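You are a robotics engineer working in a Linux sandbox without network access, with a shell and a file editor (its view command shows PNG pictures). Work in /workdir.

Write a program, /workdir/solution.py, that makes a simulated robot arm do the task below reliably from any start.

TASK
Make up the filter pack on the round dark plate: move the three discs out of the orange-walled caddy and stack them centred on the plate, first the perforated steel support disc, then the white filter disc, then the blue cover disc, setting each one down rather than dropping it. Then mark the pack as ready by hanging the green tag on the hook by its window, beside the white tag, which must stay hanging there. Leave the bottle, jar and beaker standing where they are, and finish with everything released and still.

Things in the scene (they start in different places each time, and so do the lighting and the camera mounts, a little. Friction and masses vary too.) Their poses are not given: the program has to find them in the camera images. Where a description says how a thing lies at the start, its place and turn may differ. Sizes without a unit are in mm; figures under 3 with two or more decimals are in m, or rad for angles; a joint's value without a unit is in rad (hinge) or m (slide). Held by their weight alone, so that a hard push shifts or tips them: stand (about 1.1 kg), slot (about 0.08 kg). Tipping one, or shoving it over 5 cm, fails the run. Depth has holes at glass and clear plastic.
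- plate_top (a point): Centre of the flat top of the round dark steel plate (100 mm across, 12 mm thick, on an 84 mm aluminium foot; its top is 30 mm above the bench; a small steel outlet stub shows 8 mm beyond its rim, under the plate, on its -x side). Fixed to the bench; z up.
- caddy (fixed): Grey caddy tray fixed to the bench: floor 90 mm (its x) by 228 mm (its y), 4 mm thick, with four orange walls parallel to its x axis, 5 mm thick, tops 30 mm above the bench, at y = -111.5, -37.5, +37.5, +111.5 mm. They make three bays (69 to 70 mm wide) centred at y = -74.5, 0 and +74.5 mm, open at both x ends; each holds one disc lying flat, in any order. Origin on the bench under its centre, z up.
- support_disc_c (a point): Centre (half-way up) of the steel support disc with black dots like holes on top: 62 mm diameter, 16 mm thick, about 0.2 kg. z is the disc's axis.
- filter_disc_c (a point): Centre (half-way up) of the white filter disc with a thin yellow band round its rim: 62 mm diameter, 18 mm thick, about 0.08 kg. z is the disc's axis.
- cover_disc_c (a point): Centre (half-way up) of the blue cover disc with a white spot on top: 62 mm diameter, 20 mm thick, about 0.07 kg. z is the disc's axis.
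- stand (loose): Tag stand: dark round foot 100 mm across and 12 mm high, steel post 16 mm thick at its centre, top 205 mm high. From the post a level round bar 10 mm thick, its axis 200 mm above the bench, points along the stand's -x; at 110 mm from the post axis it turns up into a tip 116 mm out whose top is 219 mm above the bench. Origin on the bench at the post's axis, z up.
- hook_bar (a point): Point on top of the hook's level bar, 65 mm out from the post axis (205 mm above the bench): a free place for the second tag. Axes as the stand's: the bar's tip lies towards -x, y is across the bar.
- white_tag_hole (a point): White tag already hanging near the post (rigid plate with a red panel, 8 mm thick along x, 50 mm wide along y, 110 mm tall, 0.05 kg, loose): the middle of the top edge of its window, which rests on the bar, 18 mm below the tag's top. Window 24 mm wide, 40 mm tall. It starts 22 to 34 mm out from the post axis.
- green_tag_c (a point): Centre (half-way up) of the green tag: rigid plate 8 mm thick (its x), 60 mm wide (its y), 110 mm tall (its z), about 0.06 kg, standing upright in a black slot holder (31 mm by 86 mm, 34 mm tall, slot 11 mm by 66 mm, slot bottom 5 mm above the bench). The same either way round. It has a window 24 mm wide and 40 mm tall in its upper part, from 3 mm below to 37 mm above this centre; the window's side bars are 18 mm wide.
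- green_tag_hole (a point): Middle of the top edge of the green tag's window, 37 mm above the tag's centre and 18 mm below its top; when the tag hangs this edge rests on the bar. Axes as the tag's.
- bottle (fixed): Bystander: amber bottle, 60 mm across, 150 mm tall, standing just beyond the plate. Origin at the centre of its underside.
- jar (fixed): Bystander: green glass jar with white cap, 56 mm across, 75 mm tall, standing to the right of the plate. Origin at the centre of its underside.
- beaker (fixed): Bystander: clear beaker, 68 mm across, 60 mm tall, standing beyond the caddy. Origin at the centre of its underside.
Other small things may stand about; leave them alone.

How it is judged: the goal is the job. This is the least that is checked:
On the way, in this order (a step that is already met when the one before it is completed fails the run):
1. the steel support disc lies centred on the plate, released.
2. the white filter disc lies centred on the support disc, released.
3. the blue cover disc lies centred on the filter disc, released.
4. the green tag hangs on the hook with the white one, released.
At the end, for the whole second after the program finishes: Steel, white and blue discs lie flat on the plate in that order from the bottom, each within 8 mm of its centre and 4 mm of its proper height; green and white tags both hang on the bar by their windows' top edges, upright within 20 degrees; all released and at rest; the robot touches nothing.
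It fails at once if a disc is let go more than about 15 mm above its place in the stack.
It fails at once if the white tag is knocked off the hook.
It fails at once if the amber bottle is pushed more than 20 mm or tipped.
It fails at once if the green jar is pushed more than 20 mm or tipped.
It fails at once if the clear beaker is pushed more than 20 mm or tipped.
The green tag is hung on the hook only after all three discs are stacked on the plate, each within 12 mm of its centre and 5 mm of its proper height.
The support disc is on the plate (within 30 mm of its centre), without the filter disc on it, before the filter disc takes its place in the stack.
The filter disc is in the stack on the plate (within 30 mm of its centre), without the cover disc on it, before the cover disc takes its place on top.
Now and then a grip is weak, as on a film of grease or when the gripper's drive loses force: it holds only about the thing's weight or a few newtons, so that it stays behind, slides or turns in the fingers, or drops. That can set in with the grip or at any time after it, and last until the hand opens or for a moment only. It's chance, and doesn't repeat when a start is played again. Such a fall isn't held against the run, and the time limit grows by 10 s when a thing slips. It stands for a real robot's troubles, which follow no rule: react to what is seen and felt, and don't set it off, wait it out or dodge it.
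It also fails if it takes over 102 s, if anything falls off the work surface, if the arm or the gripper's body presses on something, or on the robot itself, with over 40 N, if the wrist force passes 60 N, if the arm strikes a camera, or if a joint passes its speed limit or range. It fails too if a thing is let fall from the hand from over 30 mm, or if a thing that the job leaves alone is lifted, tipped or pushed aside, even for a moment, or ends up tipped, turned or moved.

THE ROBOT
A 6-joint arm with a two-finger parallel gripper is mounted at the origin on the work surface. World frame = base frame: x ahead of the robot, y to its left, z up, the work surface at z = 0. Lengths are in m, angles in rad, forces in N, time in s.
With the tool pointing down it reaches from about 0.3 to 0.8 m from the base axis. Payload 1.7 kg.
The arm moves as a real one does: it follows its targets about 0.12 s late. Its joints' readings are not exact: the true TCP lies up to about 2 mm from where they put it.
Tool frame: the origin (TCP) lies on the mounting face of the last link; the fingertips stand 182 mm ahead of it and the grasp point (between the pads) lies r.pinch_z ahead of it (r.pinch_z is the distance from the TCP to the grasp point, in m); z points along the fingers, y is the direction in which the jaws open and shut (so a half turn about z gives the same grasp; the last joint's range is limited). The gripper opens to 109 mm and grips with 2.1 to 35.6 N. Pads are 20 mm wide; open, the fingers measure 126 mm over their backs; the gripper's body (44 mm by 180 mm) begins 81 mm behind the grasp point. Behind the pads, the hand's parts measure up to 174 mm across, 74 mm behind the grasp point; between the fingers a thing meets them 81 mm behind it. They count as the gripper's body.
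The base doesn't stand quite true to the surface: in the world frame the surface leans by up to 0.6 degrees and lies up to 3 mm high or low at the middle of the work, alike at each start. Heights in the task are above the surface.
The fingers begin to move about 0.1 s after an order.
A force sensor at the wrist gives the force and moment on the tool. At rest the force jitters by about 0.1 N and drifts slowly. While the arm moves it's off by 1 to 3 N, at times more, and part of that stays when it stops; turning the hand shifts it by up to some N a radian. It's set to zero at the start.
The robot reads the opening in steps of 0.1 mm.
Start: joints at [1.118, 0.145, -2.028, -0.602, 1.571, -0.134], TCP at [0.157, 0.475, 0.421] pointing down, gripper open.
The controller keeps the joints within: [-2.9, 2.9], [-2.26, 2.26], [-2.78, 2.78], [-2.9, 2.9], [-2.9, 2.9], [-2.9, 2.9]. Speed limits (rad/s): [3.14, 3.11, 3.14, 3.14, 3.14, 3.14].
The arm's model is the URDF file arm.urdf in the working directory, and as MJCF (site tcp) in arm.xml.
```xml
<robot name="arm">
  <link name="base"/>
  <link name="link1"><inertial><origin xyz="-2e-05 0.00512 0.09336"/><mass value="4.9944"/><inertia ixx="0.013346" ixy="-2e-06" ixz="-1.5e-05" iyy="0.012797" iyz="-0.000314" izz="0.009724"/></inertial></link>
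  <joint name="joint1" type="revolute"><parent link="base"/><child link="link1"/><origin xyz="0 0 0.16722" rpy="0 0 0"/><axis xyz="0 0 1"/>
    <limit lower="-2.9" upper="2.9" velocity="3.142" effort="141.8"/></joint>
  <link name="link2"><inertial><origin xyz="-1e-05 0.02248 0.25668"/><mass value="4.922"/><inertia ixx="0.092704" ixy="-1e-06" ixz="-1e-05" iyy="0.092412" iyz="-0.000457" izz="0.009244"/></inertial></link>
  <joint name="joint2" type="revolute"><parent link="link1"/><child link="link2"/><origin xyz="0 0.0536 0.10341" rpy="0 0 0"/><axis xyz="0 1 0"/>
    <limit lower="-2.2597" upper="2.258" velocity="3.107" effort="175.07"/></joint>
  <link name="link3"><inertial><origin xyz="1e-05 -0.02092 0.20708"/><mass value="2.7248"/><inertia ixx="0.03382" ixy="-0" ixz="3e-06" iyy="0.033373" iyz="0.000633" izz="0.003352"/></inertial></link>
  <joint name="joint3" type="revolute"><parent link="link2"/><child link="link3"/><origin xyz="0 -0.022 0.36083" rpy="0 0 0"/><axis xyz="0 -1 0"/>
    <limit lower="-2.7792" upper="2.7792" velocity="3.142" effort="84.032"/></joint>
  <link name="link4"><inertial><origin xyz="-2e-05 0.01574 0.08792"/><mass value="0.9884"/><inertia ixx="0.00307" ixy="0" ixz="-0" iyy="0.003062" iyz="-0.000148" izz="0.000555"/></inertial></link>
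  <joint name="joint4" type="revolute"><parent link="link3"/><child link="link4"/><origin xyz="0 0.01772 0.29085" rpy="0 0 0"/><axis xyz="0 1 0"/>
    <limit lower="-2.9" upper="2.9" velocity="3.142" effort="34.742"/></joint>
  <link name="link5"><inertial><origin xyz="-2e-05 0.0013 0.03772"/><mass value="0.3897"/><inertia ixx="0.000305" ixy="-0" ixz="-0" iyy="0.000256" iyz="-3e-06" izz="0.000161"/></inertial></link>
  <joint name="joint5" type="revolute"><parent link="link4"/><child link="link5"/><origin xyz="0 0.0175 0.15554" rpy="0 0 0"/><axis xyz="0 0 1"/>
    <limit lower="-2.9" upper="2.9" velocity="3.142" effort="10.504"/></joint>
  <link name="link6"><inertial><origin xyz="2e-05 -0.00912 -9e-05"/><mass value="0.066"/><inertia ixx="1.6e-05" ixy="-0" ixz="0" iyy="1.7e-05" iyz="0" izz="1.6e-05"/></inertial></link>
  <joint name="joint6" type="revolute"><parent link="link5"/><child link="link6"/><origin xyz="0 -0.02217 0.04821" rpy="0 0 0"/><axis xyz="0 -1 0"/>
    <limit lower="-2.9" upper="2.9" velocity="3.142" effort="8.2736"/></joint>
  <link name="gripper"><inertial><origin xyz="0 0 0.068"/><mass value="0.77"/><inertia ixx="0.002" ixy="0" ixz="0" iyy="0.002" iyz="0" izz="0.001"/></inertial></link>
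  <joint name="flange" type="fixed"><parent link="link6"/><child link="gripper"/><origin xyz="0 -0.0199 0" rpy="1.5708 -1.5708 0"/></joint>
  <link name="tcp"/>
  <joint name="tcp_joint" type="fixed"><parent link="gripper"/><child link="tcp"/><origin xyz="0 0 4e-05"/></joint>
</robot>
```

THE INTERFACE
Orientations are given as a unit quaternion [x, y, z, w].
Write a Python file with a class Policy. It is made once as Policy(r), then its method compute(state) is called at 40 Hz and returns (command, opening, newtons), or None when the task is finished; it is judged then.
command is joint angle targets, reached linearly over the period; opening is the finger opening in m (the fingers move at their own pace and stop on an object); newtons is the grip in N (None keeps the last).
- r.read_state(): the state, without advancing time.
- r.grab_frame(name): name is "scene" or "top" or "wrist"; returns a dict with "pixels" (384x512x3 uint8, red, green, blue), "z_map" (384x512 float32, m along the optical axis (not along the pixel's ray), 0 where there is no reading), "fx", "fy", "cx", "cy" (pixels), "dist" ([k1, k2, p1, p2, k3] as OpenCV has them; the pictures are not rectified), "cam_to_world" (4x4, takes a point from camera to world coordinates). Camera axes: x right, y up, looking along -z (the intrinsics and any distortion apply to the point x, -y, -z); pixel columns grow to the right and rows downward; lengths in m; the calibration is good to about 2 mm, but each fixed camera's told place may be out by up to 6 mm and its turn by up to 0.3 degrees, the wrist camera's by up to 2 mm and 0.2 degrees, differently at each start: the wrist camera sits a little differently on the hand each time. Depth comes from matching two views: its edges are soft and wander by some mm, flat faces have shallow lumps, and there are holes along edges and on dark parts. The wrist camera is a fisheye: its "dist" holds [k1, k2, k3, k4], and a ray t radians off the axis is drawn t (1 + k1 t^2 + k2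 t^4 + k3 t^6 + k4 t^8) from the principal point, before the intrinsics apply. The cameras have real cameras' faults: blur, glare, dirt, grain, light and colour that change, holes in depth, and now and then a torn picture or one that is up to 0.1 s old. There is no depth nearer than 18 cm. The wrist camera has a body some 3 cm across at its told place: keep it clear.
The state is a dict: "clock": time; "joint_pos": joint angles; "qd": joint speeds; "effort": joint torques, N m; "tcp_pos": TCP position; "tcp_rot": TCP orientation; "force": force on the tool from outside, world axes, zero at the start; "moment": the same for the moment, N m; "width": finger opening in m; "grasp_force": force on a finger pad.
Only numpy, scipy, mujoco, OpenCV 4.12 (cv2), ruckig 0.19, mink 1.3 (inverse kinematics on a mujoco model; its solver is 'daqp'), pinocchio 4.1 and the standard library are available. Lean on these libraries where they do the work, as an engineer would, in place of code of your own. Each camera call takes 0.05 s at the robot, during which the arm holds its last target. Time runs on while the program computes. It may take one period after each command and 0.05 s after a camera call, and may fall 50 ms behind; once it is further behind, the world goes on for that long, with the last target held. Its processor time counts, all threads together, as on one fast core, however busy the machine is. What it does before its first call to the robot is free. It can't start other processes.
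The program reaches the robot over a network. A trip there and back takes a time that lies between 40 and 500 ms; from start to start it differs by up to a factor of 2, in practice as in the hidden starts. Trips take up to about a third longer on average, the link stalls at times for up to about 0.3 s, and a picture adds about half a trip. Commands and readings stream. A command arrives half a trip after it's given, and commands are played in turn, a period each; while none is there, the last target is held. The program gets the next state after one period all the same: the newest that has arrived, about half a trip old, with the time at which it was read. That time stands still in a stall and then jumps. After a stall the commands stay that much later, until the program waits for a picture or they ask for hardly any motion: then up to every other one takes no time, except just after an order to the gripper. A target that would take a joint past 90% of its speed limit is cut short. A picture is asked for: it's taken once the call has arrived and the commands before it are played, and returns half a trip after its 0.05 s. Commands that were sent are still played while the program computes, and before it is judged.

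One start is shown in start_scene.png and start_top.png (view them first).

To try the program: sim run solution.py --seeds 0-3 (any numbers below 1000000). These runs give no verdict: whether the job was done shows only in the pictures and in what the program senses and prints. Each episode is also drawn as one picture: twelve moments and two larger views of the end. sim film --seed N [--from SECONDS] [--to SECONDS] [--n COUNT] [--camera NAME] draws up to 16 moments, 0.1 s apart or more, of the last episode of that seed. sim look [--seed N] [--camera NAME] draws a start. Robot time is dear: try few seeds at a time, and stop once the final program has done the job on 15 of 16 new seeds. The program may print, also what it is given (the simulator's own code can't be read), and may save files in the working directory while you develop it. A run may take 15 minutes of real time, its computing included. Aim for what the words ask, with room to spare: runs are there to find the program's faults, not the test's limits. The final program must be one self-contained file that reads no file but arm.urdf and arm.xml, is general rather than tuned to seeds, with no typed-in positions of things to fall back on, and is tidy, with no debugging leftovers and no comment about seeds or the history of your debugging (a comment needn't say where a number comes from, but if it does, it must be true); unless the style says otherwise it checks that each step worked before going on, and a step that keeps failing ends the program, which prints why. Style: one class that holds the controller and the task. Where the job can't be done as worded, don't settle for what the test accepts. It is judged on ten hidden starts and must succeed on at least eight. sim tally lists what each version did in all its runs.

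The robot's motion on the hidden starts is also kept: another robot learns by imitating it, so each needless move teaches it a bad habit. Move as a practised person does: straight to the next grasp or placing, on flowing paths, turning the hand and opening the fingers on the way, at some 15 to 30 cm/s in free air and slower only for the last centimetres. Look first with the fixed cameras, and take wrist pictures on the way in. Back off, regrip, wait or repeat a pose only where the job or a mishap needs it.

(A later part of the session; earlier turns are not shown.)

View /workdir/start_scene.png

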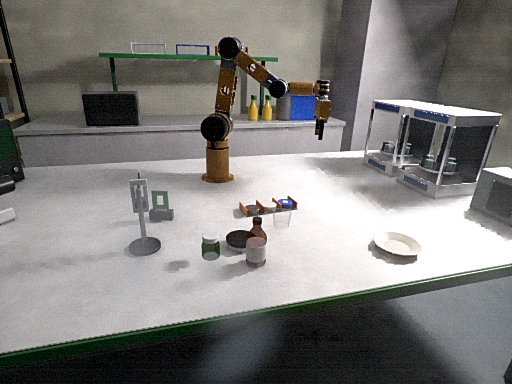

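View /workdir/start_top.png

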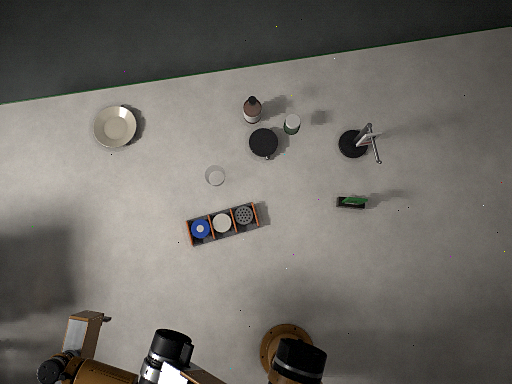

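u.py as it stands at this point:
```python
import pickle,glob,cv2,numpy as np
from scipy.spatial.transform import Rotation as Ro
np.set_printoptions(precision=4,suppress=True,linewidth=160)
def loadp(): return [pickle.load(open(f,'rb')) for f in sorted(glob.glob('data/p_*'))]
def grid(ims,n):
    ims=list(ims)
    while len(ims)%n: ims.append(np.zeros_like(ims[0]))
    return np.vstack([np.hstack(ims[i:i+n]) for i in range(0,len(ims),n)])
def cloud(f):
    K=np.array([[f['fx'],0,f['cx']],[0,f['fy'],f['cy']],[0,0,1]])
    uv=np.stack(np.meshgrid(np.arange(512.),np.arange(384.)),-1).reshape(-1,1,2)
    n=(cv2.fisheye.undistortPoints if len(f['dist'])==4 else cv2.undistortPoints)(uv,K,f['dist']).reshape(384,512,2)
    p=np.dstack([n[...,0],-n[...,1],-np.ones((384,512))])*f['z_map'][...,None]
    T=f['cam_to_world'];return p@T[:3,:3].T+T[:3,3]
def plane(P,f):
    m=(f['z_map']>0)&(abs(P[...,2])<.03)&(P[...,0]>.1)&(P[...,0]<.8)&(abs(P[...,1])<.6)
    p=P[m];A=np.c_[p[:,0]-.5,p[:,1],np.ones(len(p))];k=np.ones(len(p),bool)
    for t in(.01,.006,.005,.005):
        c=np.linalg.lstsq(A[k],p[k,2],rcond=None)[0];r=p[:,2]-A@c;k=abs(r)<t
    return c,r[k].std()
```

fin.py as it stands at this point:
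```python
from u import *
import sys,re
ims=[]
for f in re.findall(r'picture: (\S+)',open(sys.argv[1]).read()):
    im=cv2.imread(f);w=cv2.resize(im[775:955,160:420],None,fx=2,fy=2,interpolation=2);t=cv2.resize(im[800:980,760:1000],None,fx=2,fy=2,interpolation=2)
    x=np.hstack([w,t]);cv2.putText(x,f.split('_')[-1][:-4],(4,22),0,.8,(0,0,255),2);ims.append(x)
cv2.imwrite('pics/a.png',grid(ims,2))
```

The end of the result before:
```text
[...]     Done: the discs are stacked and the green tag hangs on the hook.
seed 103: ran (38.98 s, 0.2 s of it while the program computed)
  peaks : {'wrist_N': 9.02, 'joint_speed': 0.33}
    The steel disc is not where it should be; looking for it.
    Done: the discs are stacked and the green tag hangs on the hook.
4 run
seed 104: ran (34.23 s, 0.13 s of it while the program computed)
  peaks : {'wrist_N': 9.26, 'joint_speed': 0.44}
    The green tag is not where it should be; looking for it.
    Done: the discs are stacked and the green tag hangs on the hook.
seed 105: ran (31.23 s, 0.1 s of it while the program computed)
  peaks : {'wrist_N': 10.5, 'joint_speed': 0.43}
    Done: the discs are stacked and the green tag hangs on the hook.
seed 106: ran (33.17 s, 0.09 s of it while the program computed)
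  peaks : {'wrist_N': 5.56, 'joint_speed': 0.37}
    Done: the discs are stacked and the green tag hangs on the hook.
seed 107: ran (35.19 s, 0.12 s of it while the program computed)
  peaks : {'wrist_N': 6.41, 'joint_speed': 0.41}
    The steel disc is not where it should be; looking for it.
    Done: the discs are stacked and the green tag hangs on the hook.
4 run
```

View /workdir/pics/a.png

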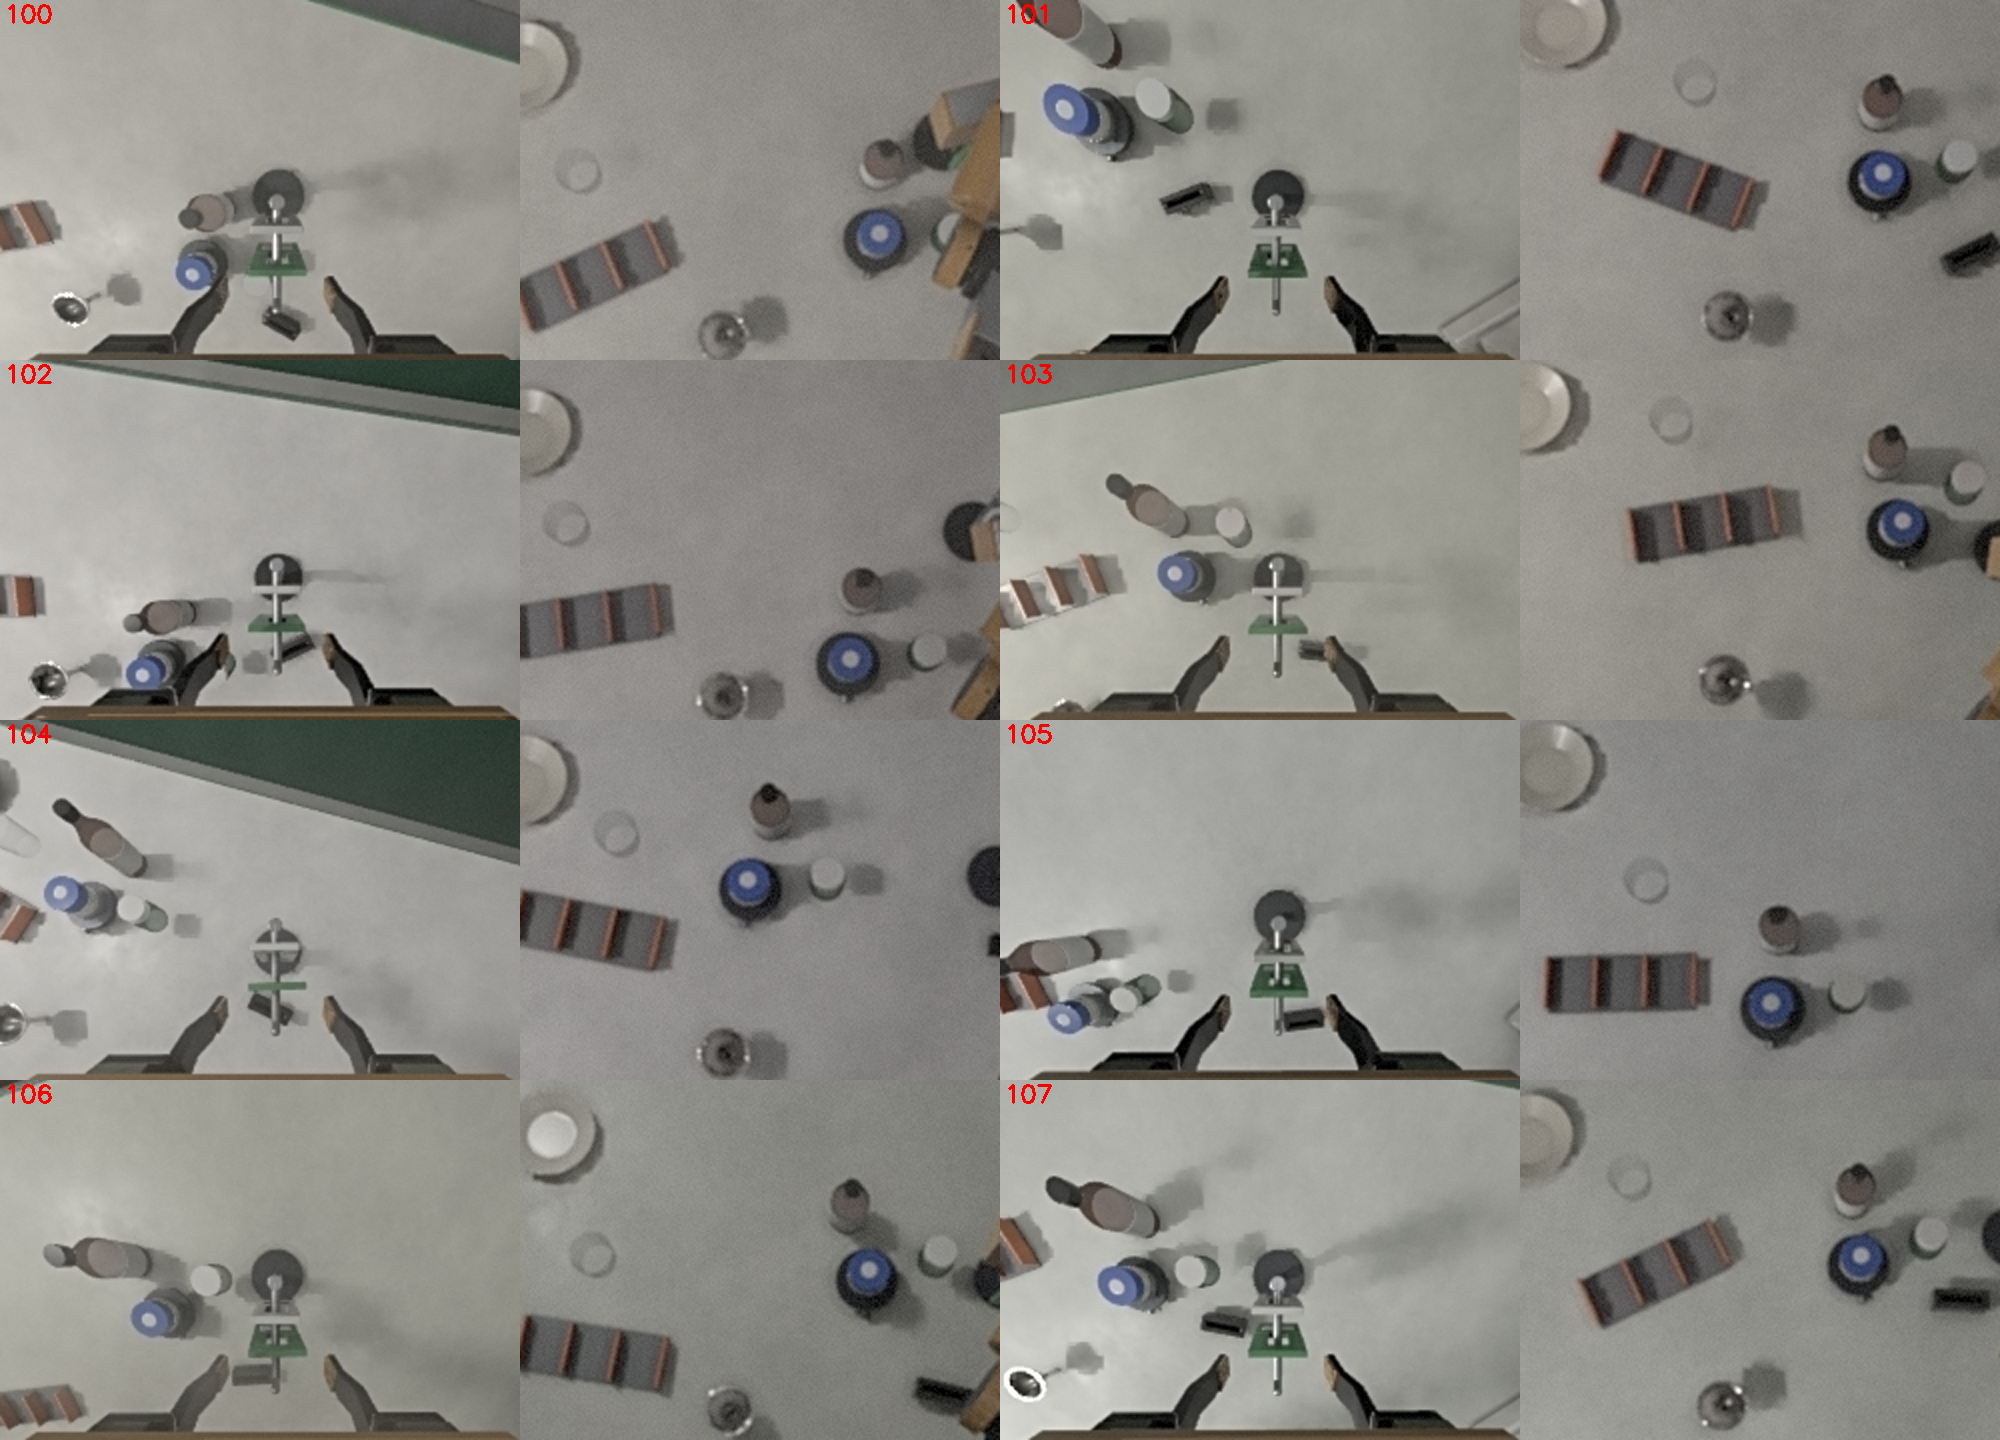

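```bash
cd /workdir; (for s in 102 103 107; do sim film --seed $s --from 4.3 --to 11.3 --n 8 --camera wrist; done; sim film --seed 104 --from 24 --to 34 --n 8 --camera wrist) | tee f.txt; python - <<'E'
import cv2,re,numpy as np
I=[cv2.imread(f) for f in re.findall(r'picture: (\S+)',open('/workdir/f.txt').read())];print(I[0].shape)
cv2.imwrite('/workdir/pics/a.png',np.vstack(I))
E
sim tally | tail -3
```

View /workdir/pics/a.png

```text
picture: /workdir/pics/part_1_102.png
picture: /workdir/pics/part_2_103.png
picture: /workdir/pics/part_3_107.png
picture: /workdir/pics/part_4_104.png
(900, 1200, 3)
version 13, dev.py: 2 runs, on seeds 15,17; peak wrist force 17 N, highest fall 30 mm, largest shift of a thing to be left alone 2 mm
version 14, dev.py: 4 runs, on seeds 18-21; peak wrist force 25 N, highest fall 0 mm, largest shift of a thing to be left alone 1 mm
version 15, solution.py as it stands: 8 runs, on seeds 100-107; peak wrist force 10 N, highest fall 0 mm, largest shift of a thing to be left alone 1 mm
```

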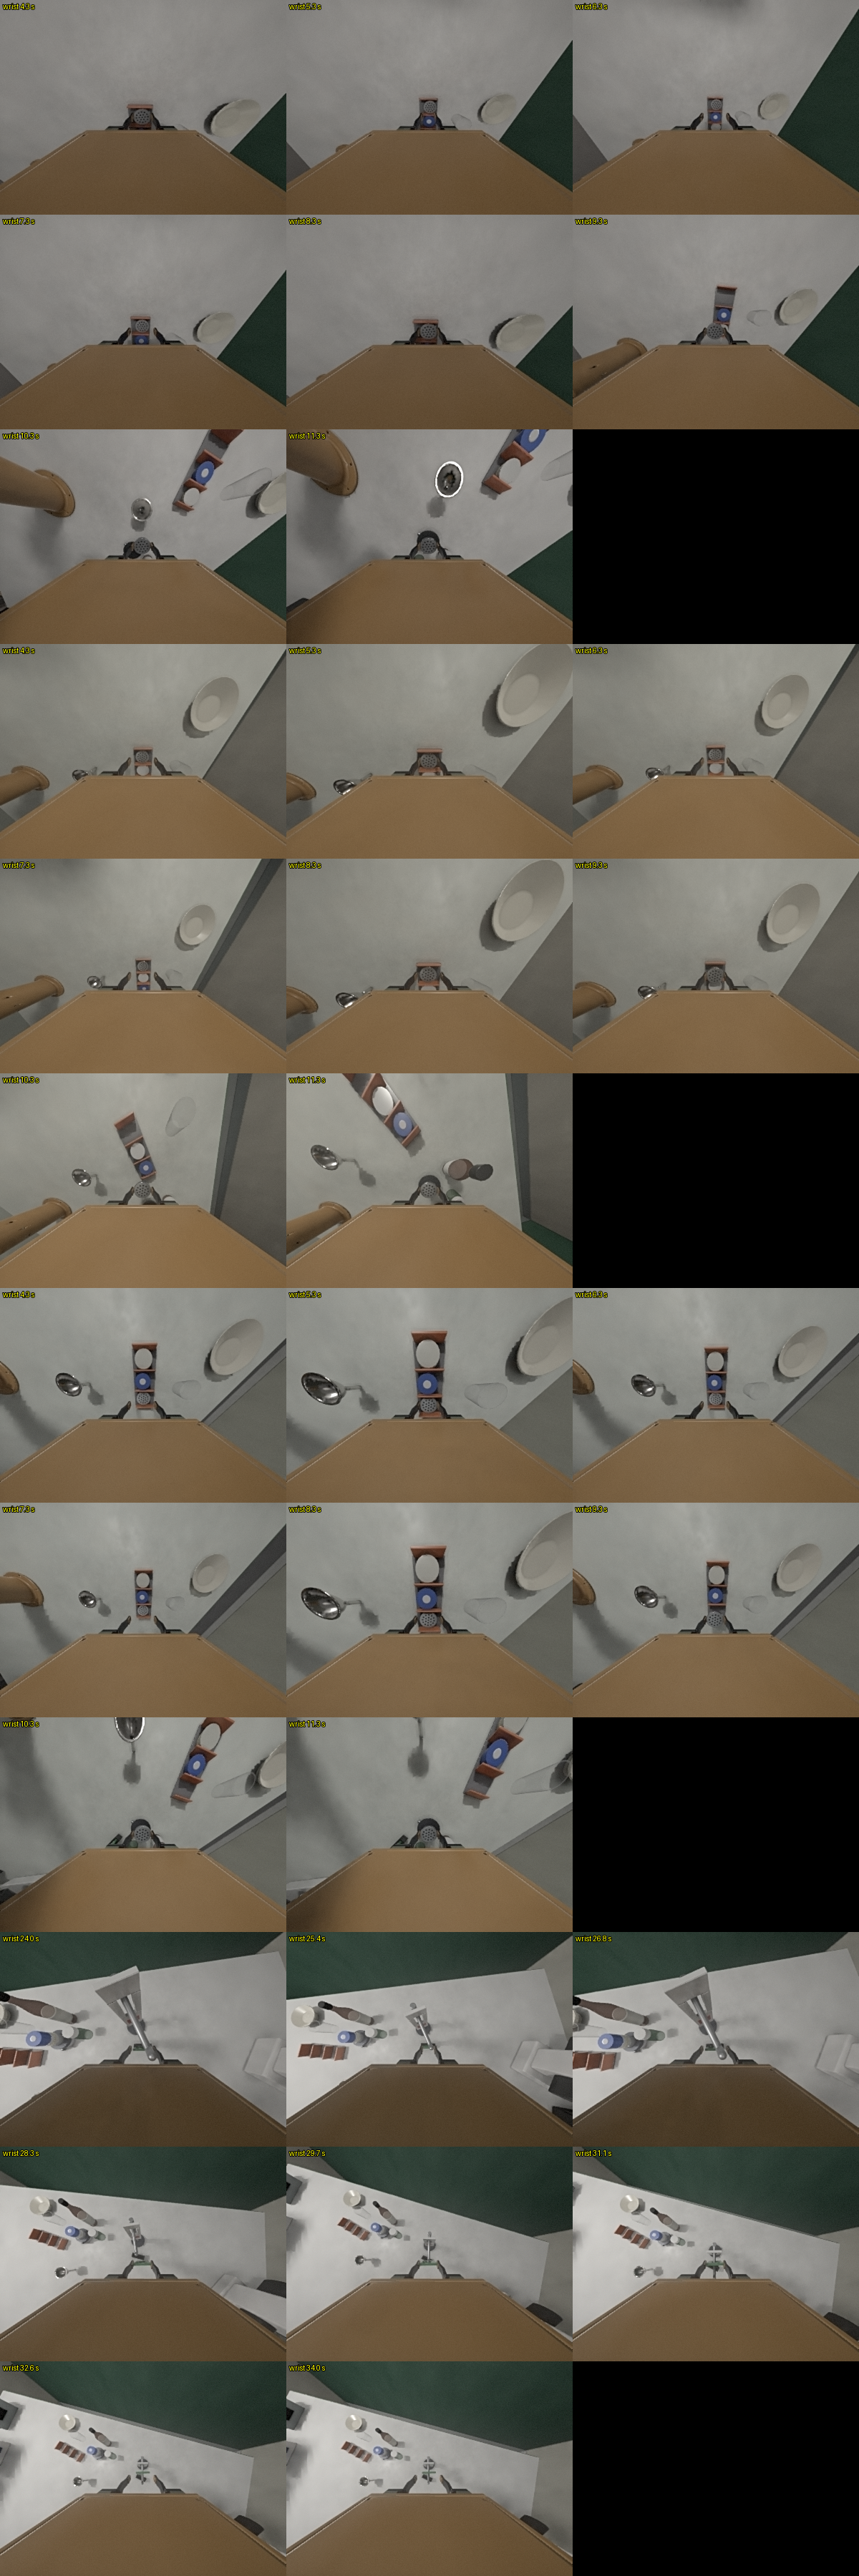

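```bash
cd /workdir; (sim run solution.py --seeds 108-111; sim run solution.py --seeds 112-115) | tee v2.txt | grep -v -e drawn -e printed | sed 's/(forces.*limit)//'; python fin.py v2.txt; sim tally | tail -10
```

View /workdir/pics/a.png

```text
seed 108: ran (32.22 s, 0.11 s of it while the program computed)
  peaks : {'wrist_N': 8.22, 'joint_speed': 0.38}
    Done: the discs are stacked and the green tag hangs on the hook.
seed 109: ran (32.08 s, 0.12 s of it while the program computed)
  peaks : {'wrist_N': 6.09, 'joint_speed': 0.43}
    Done: the discs are stacked and the green tag hangs on the hook.
seed 110: ran (32.47 s, 0.1 s of it while the program computed)
  peaks : {'wrist_N': 6.63, 'joint_speed': 0.28}
    Done: the discs are stacked and the green tag hangs on the hook.
seed 111: ran (31.48 s, 0.13 s of it while the program computed)
  peaks : {'wrist_N': 10.36, 'joint_speed': 0.39}
    Done: the discs are stacked and the green tag hangs on the hook.
4 run
seed 112: ran (31.09 s, 0.1 s of it while the program computed)
  peaks : {'wrist_N': 7.61, 'joint_speed': 0.35}
    Done: the discs are stacked and the green tag hangs on the hook.
seed 113: ran (41.87 s, 0.14 s of it while the program computed)
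  peaks : {'wrist_N': 9.13, 'joint_speed': 0.32}
    The white disc is not where it should be; looking for it.
    The blue disc is not where it should be; looking for it.
    Done: the discs are stacked and the green tag hangs on the hook.
seed 114: ran (31.63 s, 0.09 s of it while the program computed)
  peaks : {'wrist_N': 28.48, 'joint_speed': 0.3}
    Done: the discs are stacked and the green tag hangs on the hook.
seed 115: ran (32.43 s, 0.12 s of it while the program computed)
  peaks : {'wrist_N': 7.35, 'joint_speed': 0.32}
    Done: the discs are stacked and the green tag hangs on the hook.
4 run
version 6, dev.py: 3 runs, on seeds 6,12,24; peak wrist force 28 N, highest fall 0 mm, largest shift of a thing to be left alone 3 mm
version 7, dev.py: 1 runs, on seeds 8; peak wrist force 16 N, highest fall 25 mm, largest shift of a thing to be left alone 0 mm
version 8, dev.py: 1 runs, on seeds 9; peak wrist force 25 N, highest fall 54 mm, largest shift of a thing to be left alone 0 mm
version 9, dev.py: 1 runs, on seeds 10; peak wrist force 9 N, highest fall 40 mm, largest shift of a thing to be left alone 1 mm
version 10, dev.py: 2 runs, on seeds 8,11; peak wrist force 42 N, highest fall 103 mm, largest shift of a thing to be left alone 10 mm
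version 11, dev.py: 2 runs, on seeds 14-15; peak wrist force 45 N, highest fall 36 mm, largest shift of a thing to be left alone 1 mm
version 12, dev.py: 2 runs, on seeds 11,16; peak wrist force 9 N, highest fall 103 mm, largest shift of a thing to be left alone 0 mm
version 13, dev.py: 2 runs, on seeds 15,17; peak wrist force 17 N, highest fall 30 mm, largest shift of a thing to be left alone 2 mm
version 14, dev.py: 4 runs, on seeds 18-21; peak wrist force 25 N, highest fall 0 mm, largest shift of a thing to be left alone 1 mm
version 15, solution.py as it stands: 16 runs, on seeds 100-115; peak wrist force 28 N, highest fall 0 mm, largest shift of a thing to be left alone 1 mm
```

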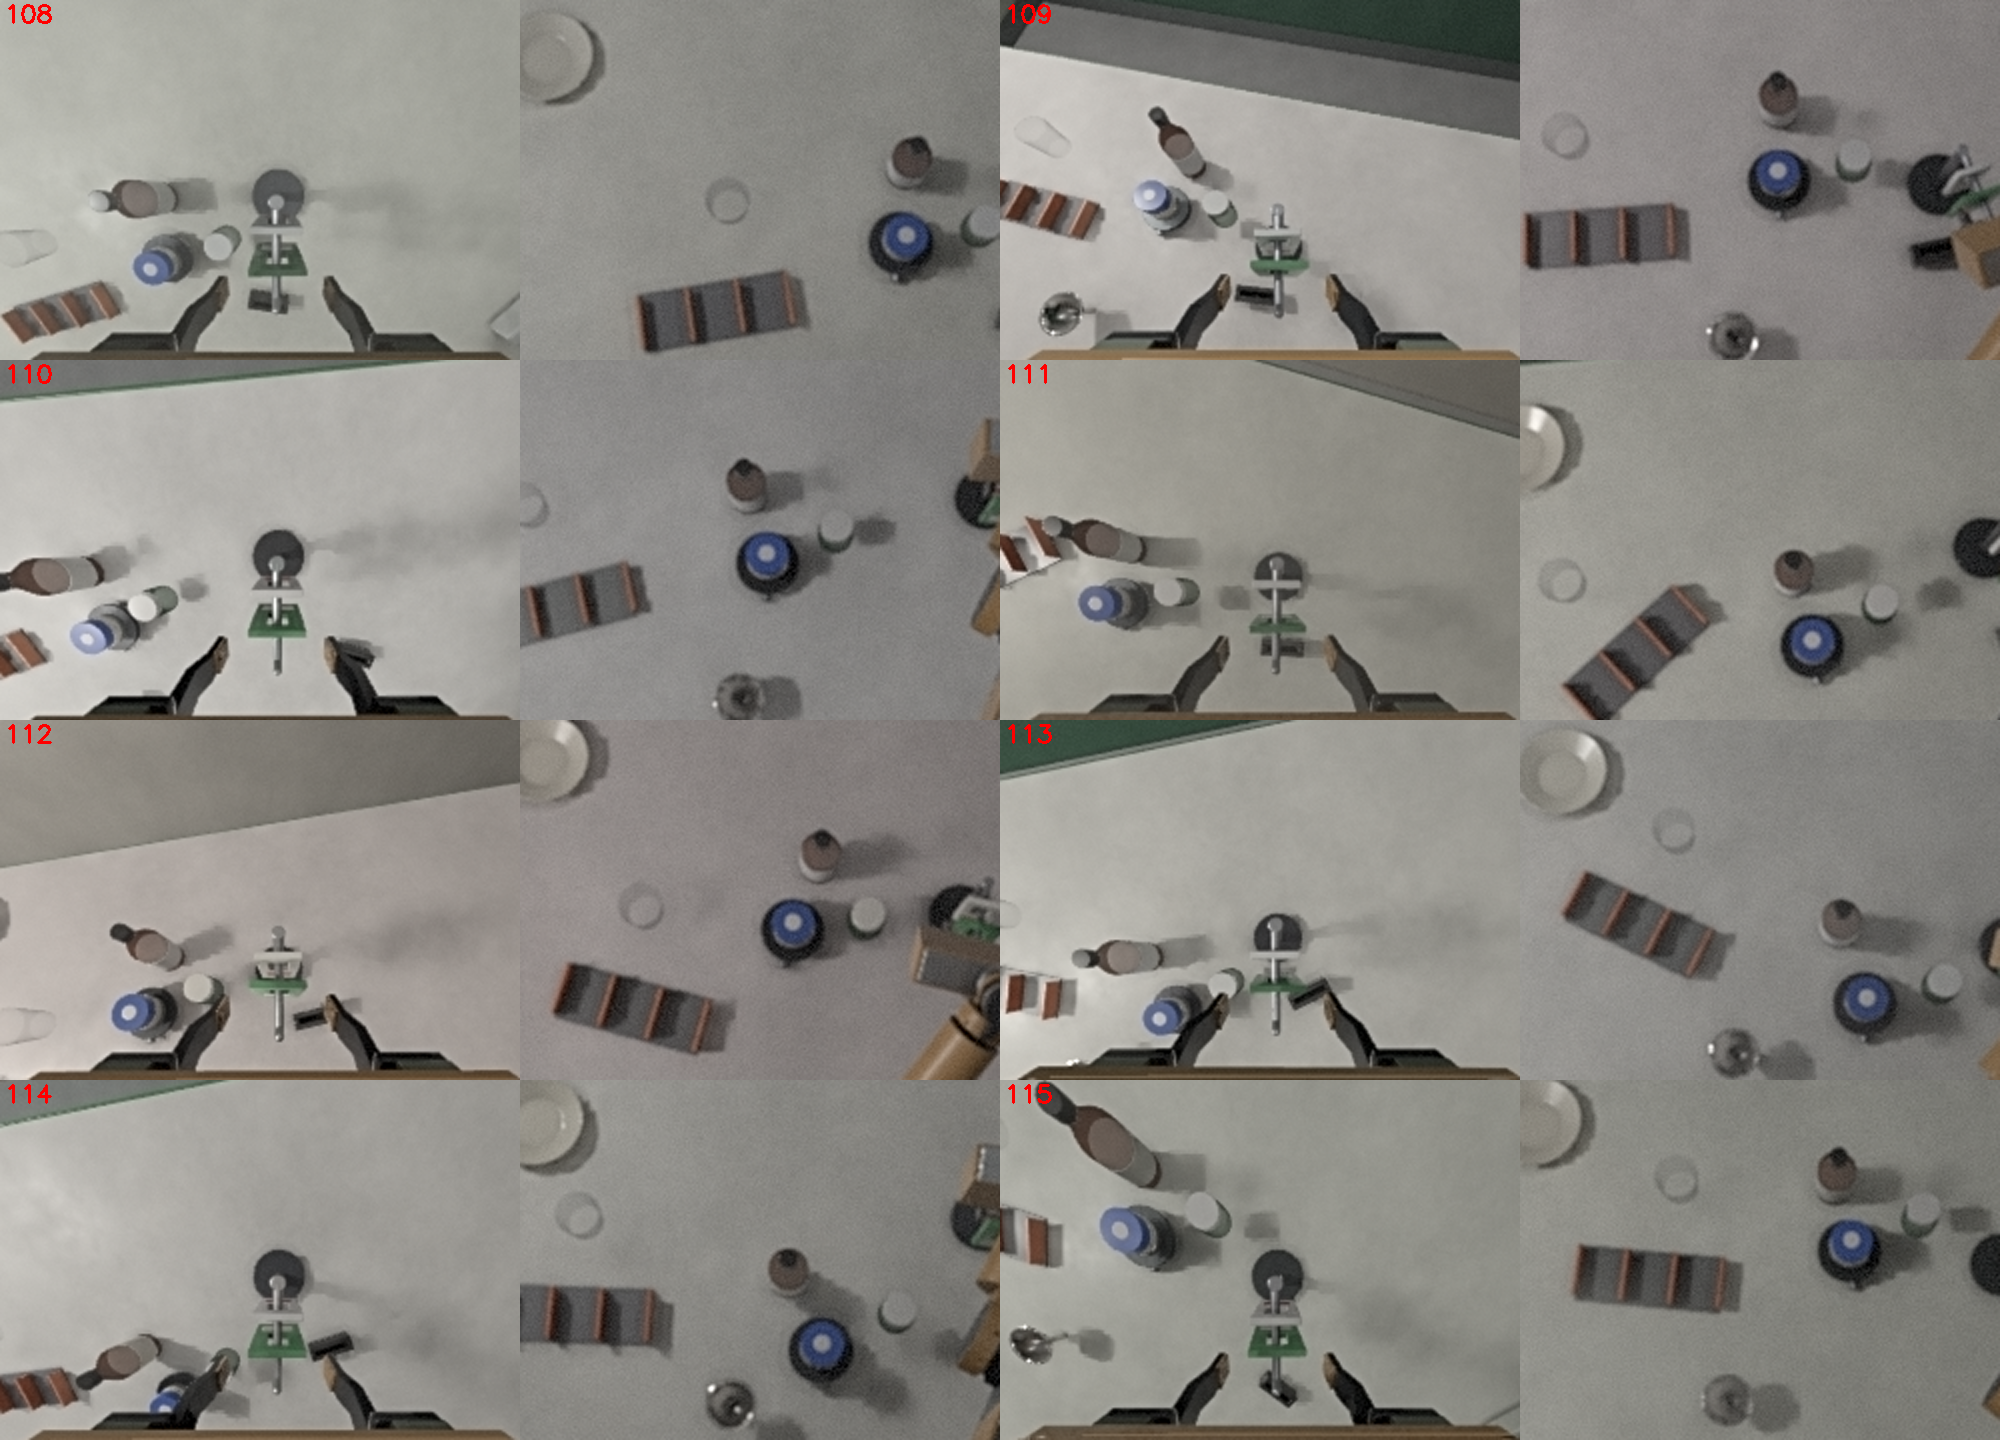

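```bash
cd /workdir; f=$(sim film --seed 113 --from 11 --to 30 --n 16 --camera wrist | awk '{print $2}'); python - $f <<'E'
import sys
from u import *
im=cv2.imread(sys.argv[1]);n=im.shape[1]//400 if im.shape[0]%300==0 and im.shape[0]>1000 else 4;w=im.shape[1]//n;h=w*3//4
cv2.imwrite('pics/a.png',grid([cv2.resize(im[i//n*h+h//4:i//n*h+2*h//3,i%n*w+w//3:i%n*w+2*w//3],(320,300),interpolation=2) for i in range(16)],6))
E
grep -n -i -E "seed|pickle|open\(|debug|TODO|SW|print\(" solution.py; python - <<'E'
import re
s=open('/workdir/solution.py').read()
print([n for n in set(re.findall(r'def (\w+)',s)+re.findall(r'\b[A-Z][A-Z_]{2,}\b',s)) if len(re.findall(r'\b'+n+r'\b',s))<2])
E
mkdir -p dev; for f in *.py *.sh *.txt; do [ $f != solution.py ] && mv $f dev/; done; mv data dev/; ls; sim tally | tail -1
```

View /workdir/pics/a.png

```text
153:            print(f"Stopped: {error}")
164:        print("Done: the discs are stacked and the green tag hangs on the hook.")
276:            print(f"The {name} disc is not where it should be; looking for it.")
358:            print("The green tag is not where it should be; looking for it.")
362:                yield from self._wait(2.0)  # for its swing to die down
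477:        # With something tall in front of the tip, start closer and with the tag's foot swung under the bar;
478:        # where the arm cannot lean far enough, with the foot swung back.
505:            print("The tag has caught on the hook; backing off.")
896:        swerves = [np.zeros((2, 3))] + [np.outer(which, side) for radius in (0.06, 0.12)
899:        for rise, swerve in product((0, 0.025, 0.05, 0.08, 0.12, 0.17), swerves):
900:            via = [*head, *([start + 1.3 * leave] if head and swerve[0].any() else []),
901:                   *(corners + swerve + rise * UP),
902:                   *([end + 1.3 * enter] if tail and swerve[1].any() else []), *tail]
904:            options.append((length + 0.8 * np.linalg.norm(swerve), via))
['__init__', 'MORPH_ELLIPSE', 'compute', 'BORDER_REPLICATE', 'INTER_LINEAR']
arm.urdf
arm.xml
dev
pics
solution.py
start_scene.png
start_top.png
version 15, solution.py as it stands: 16 runs, on seeds 100-115; peak wrist force 28 N, highest fall 0 mm, largest shift of a thing to be left alone 1 mm
```

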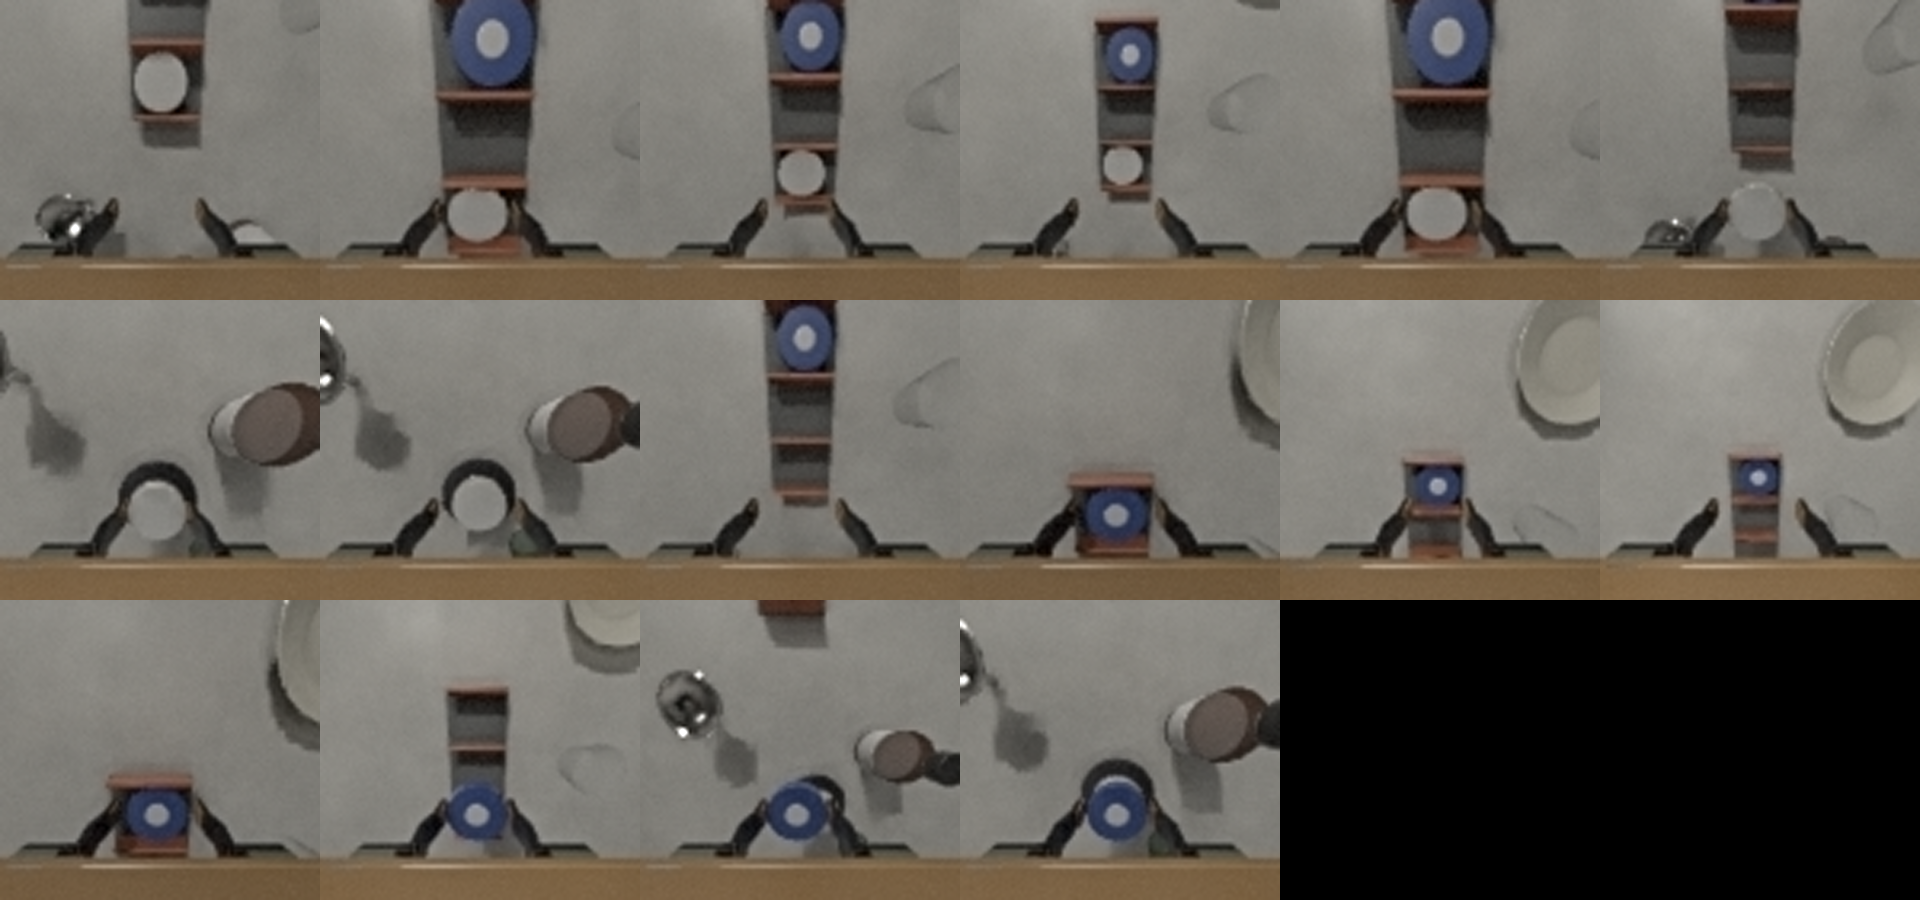

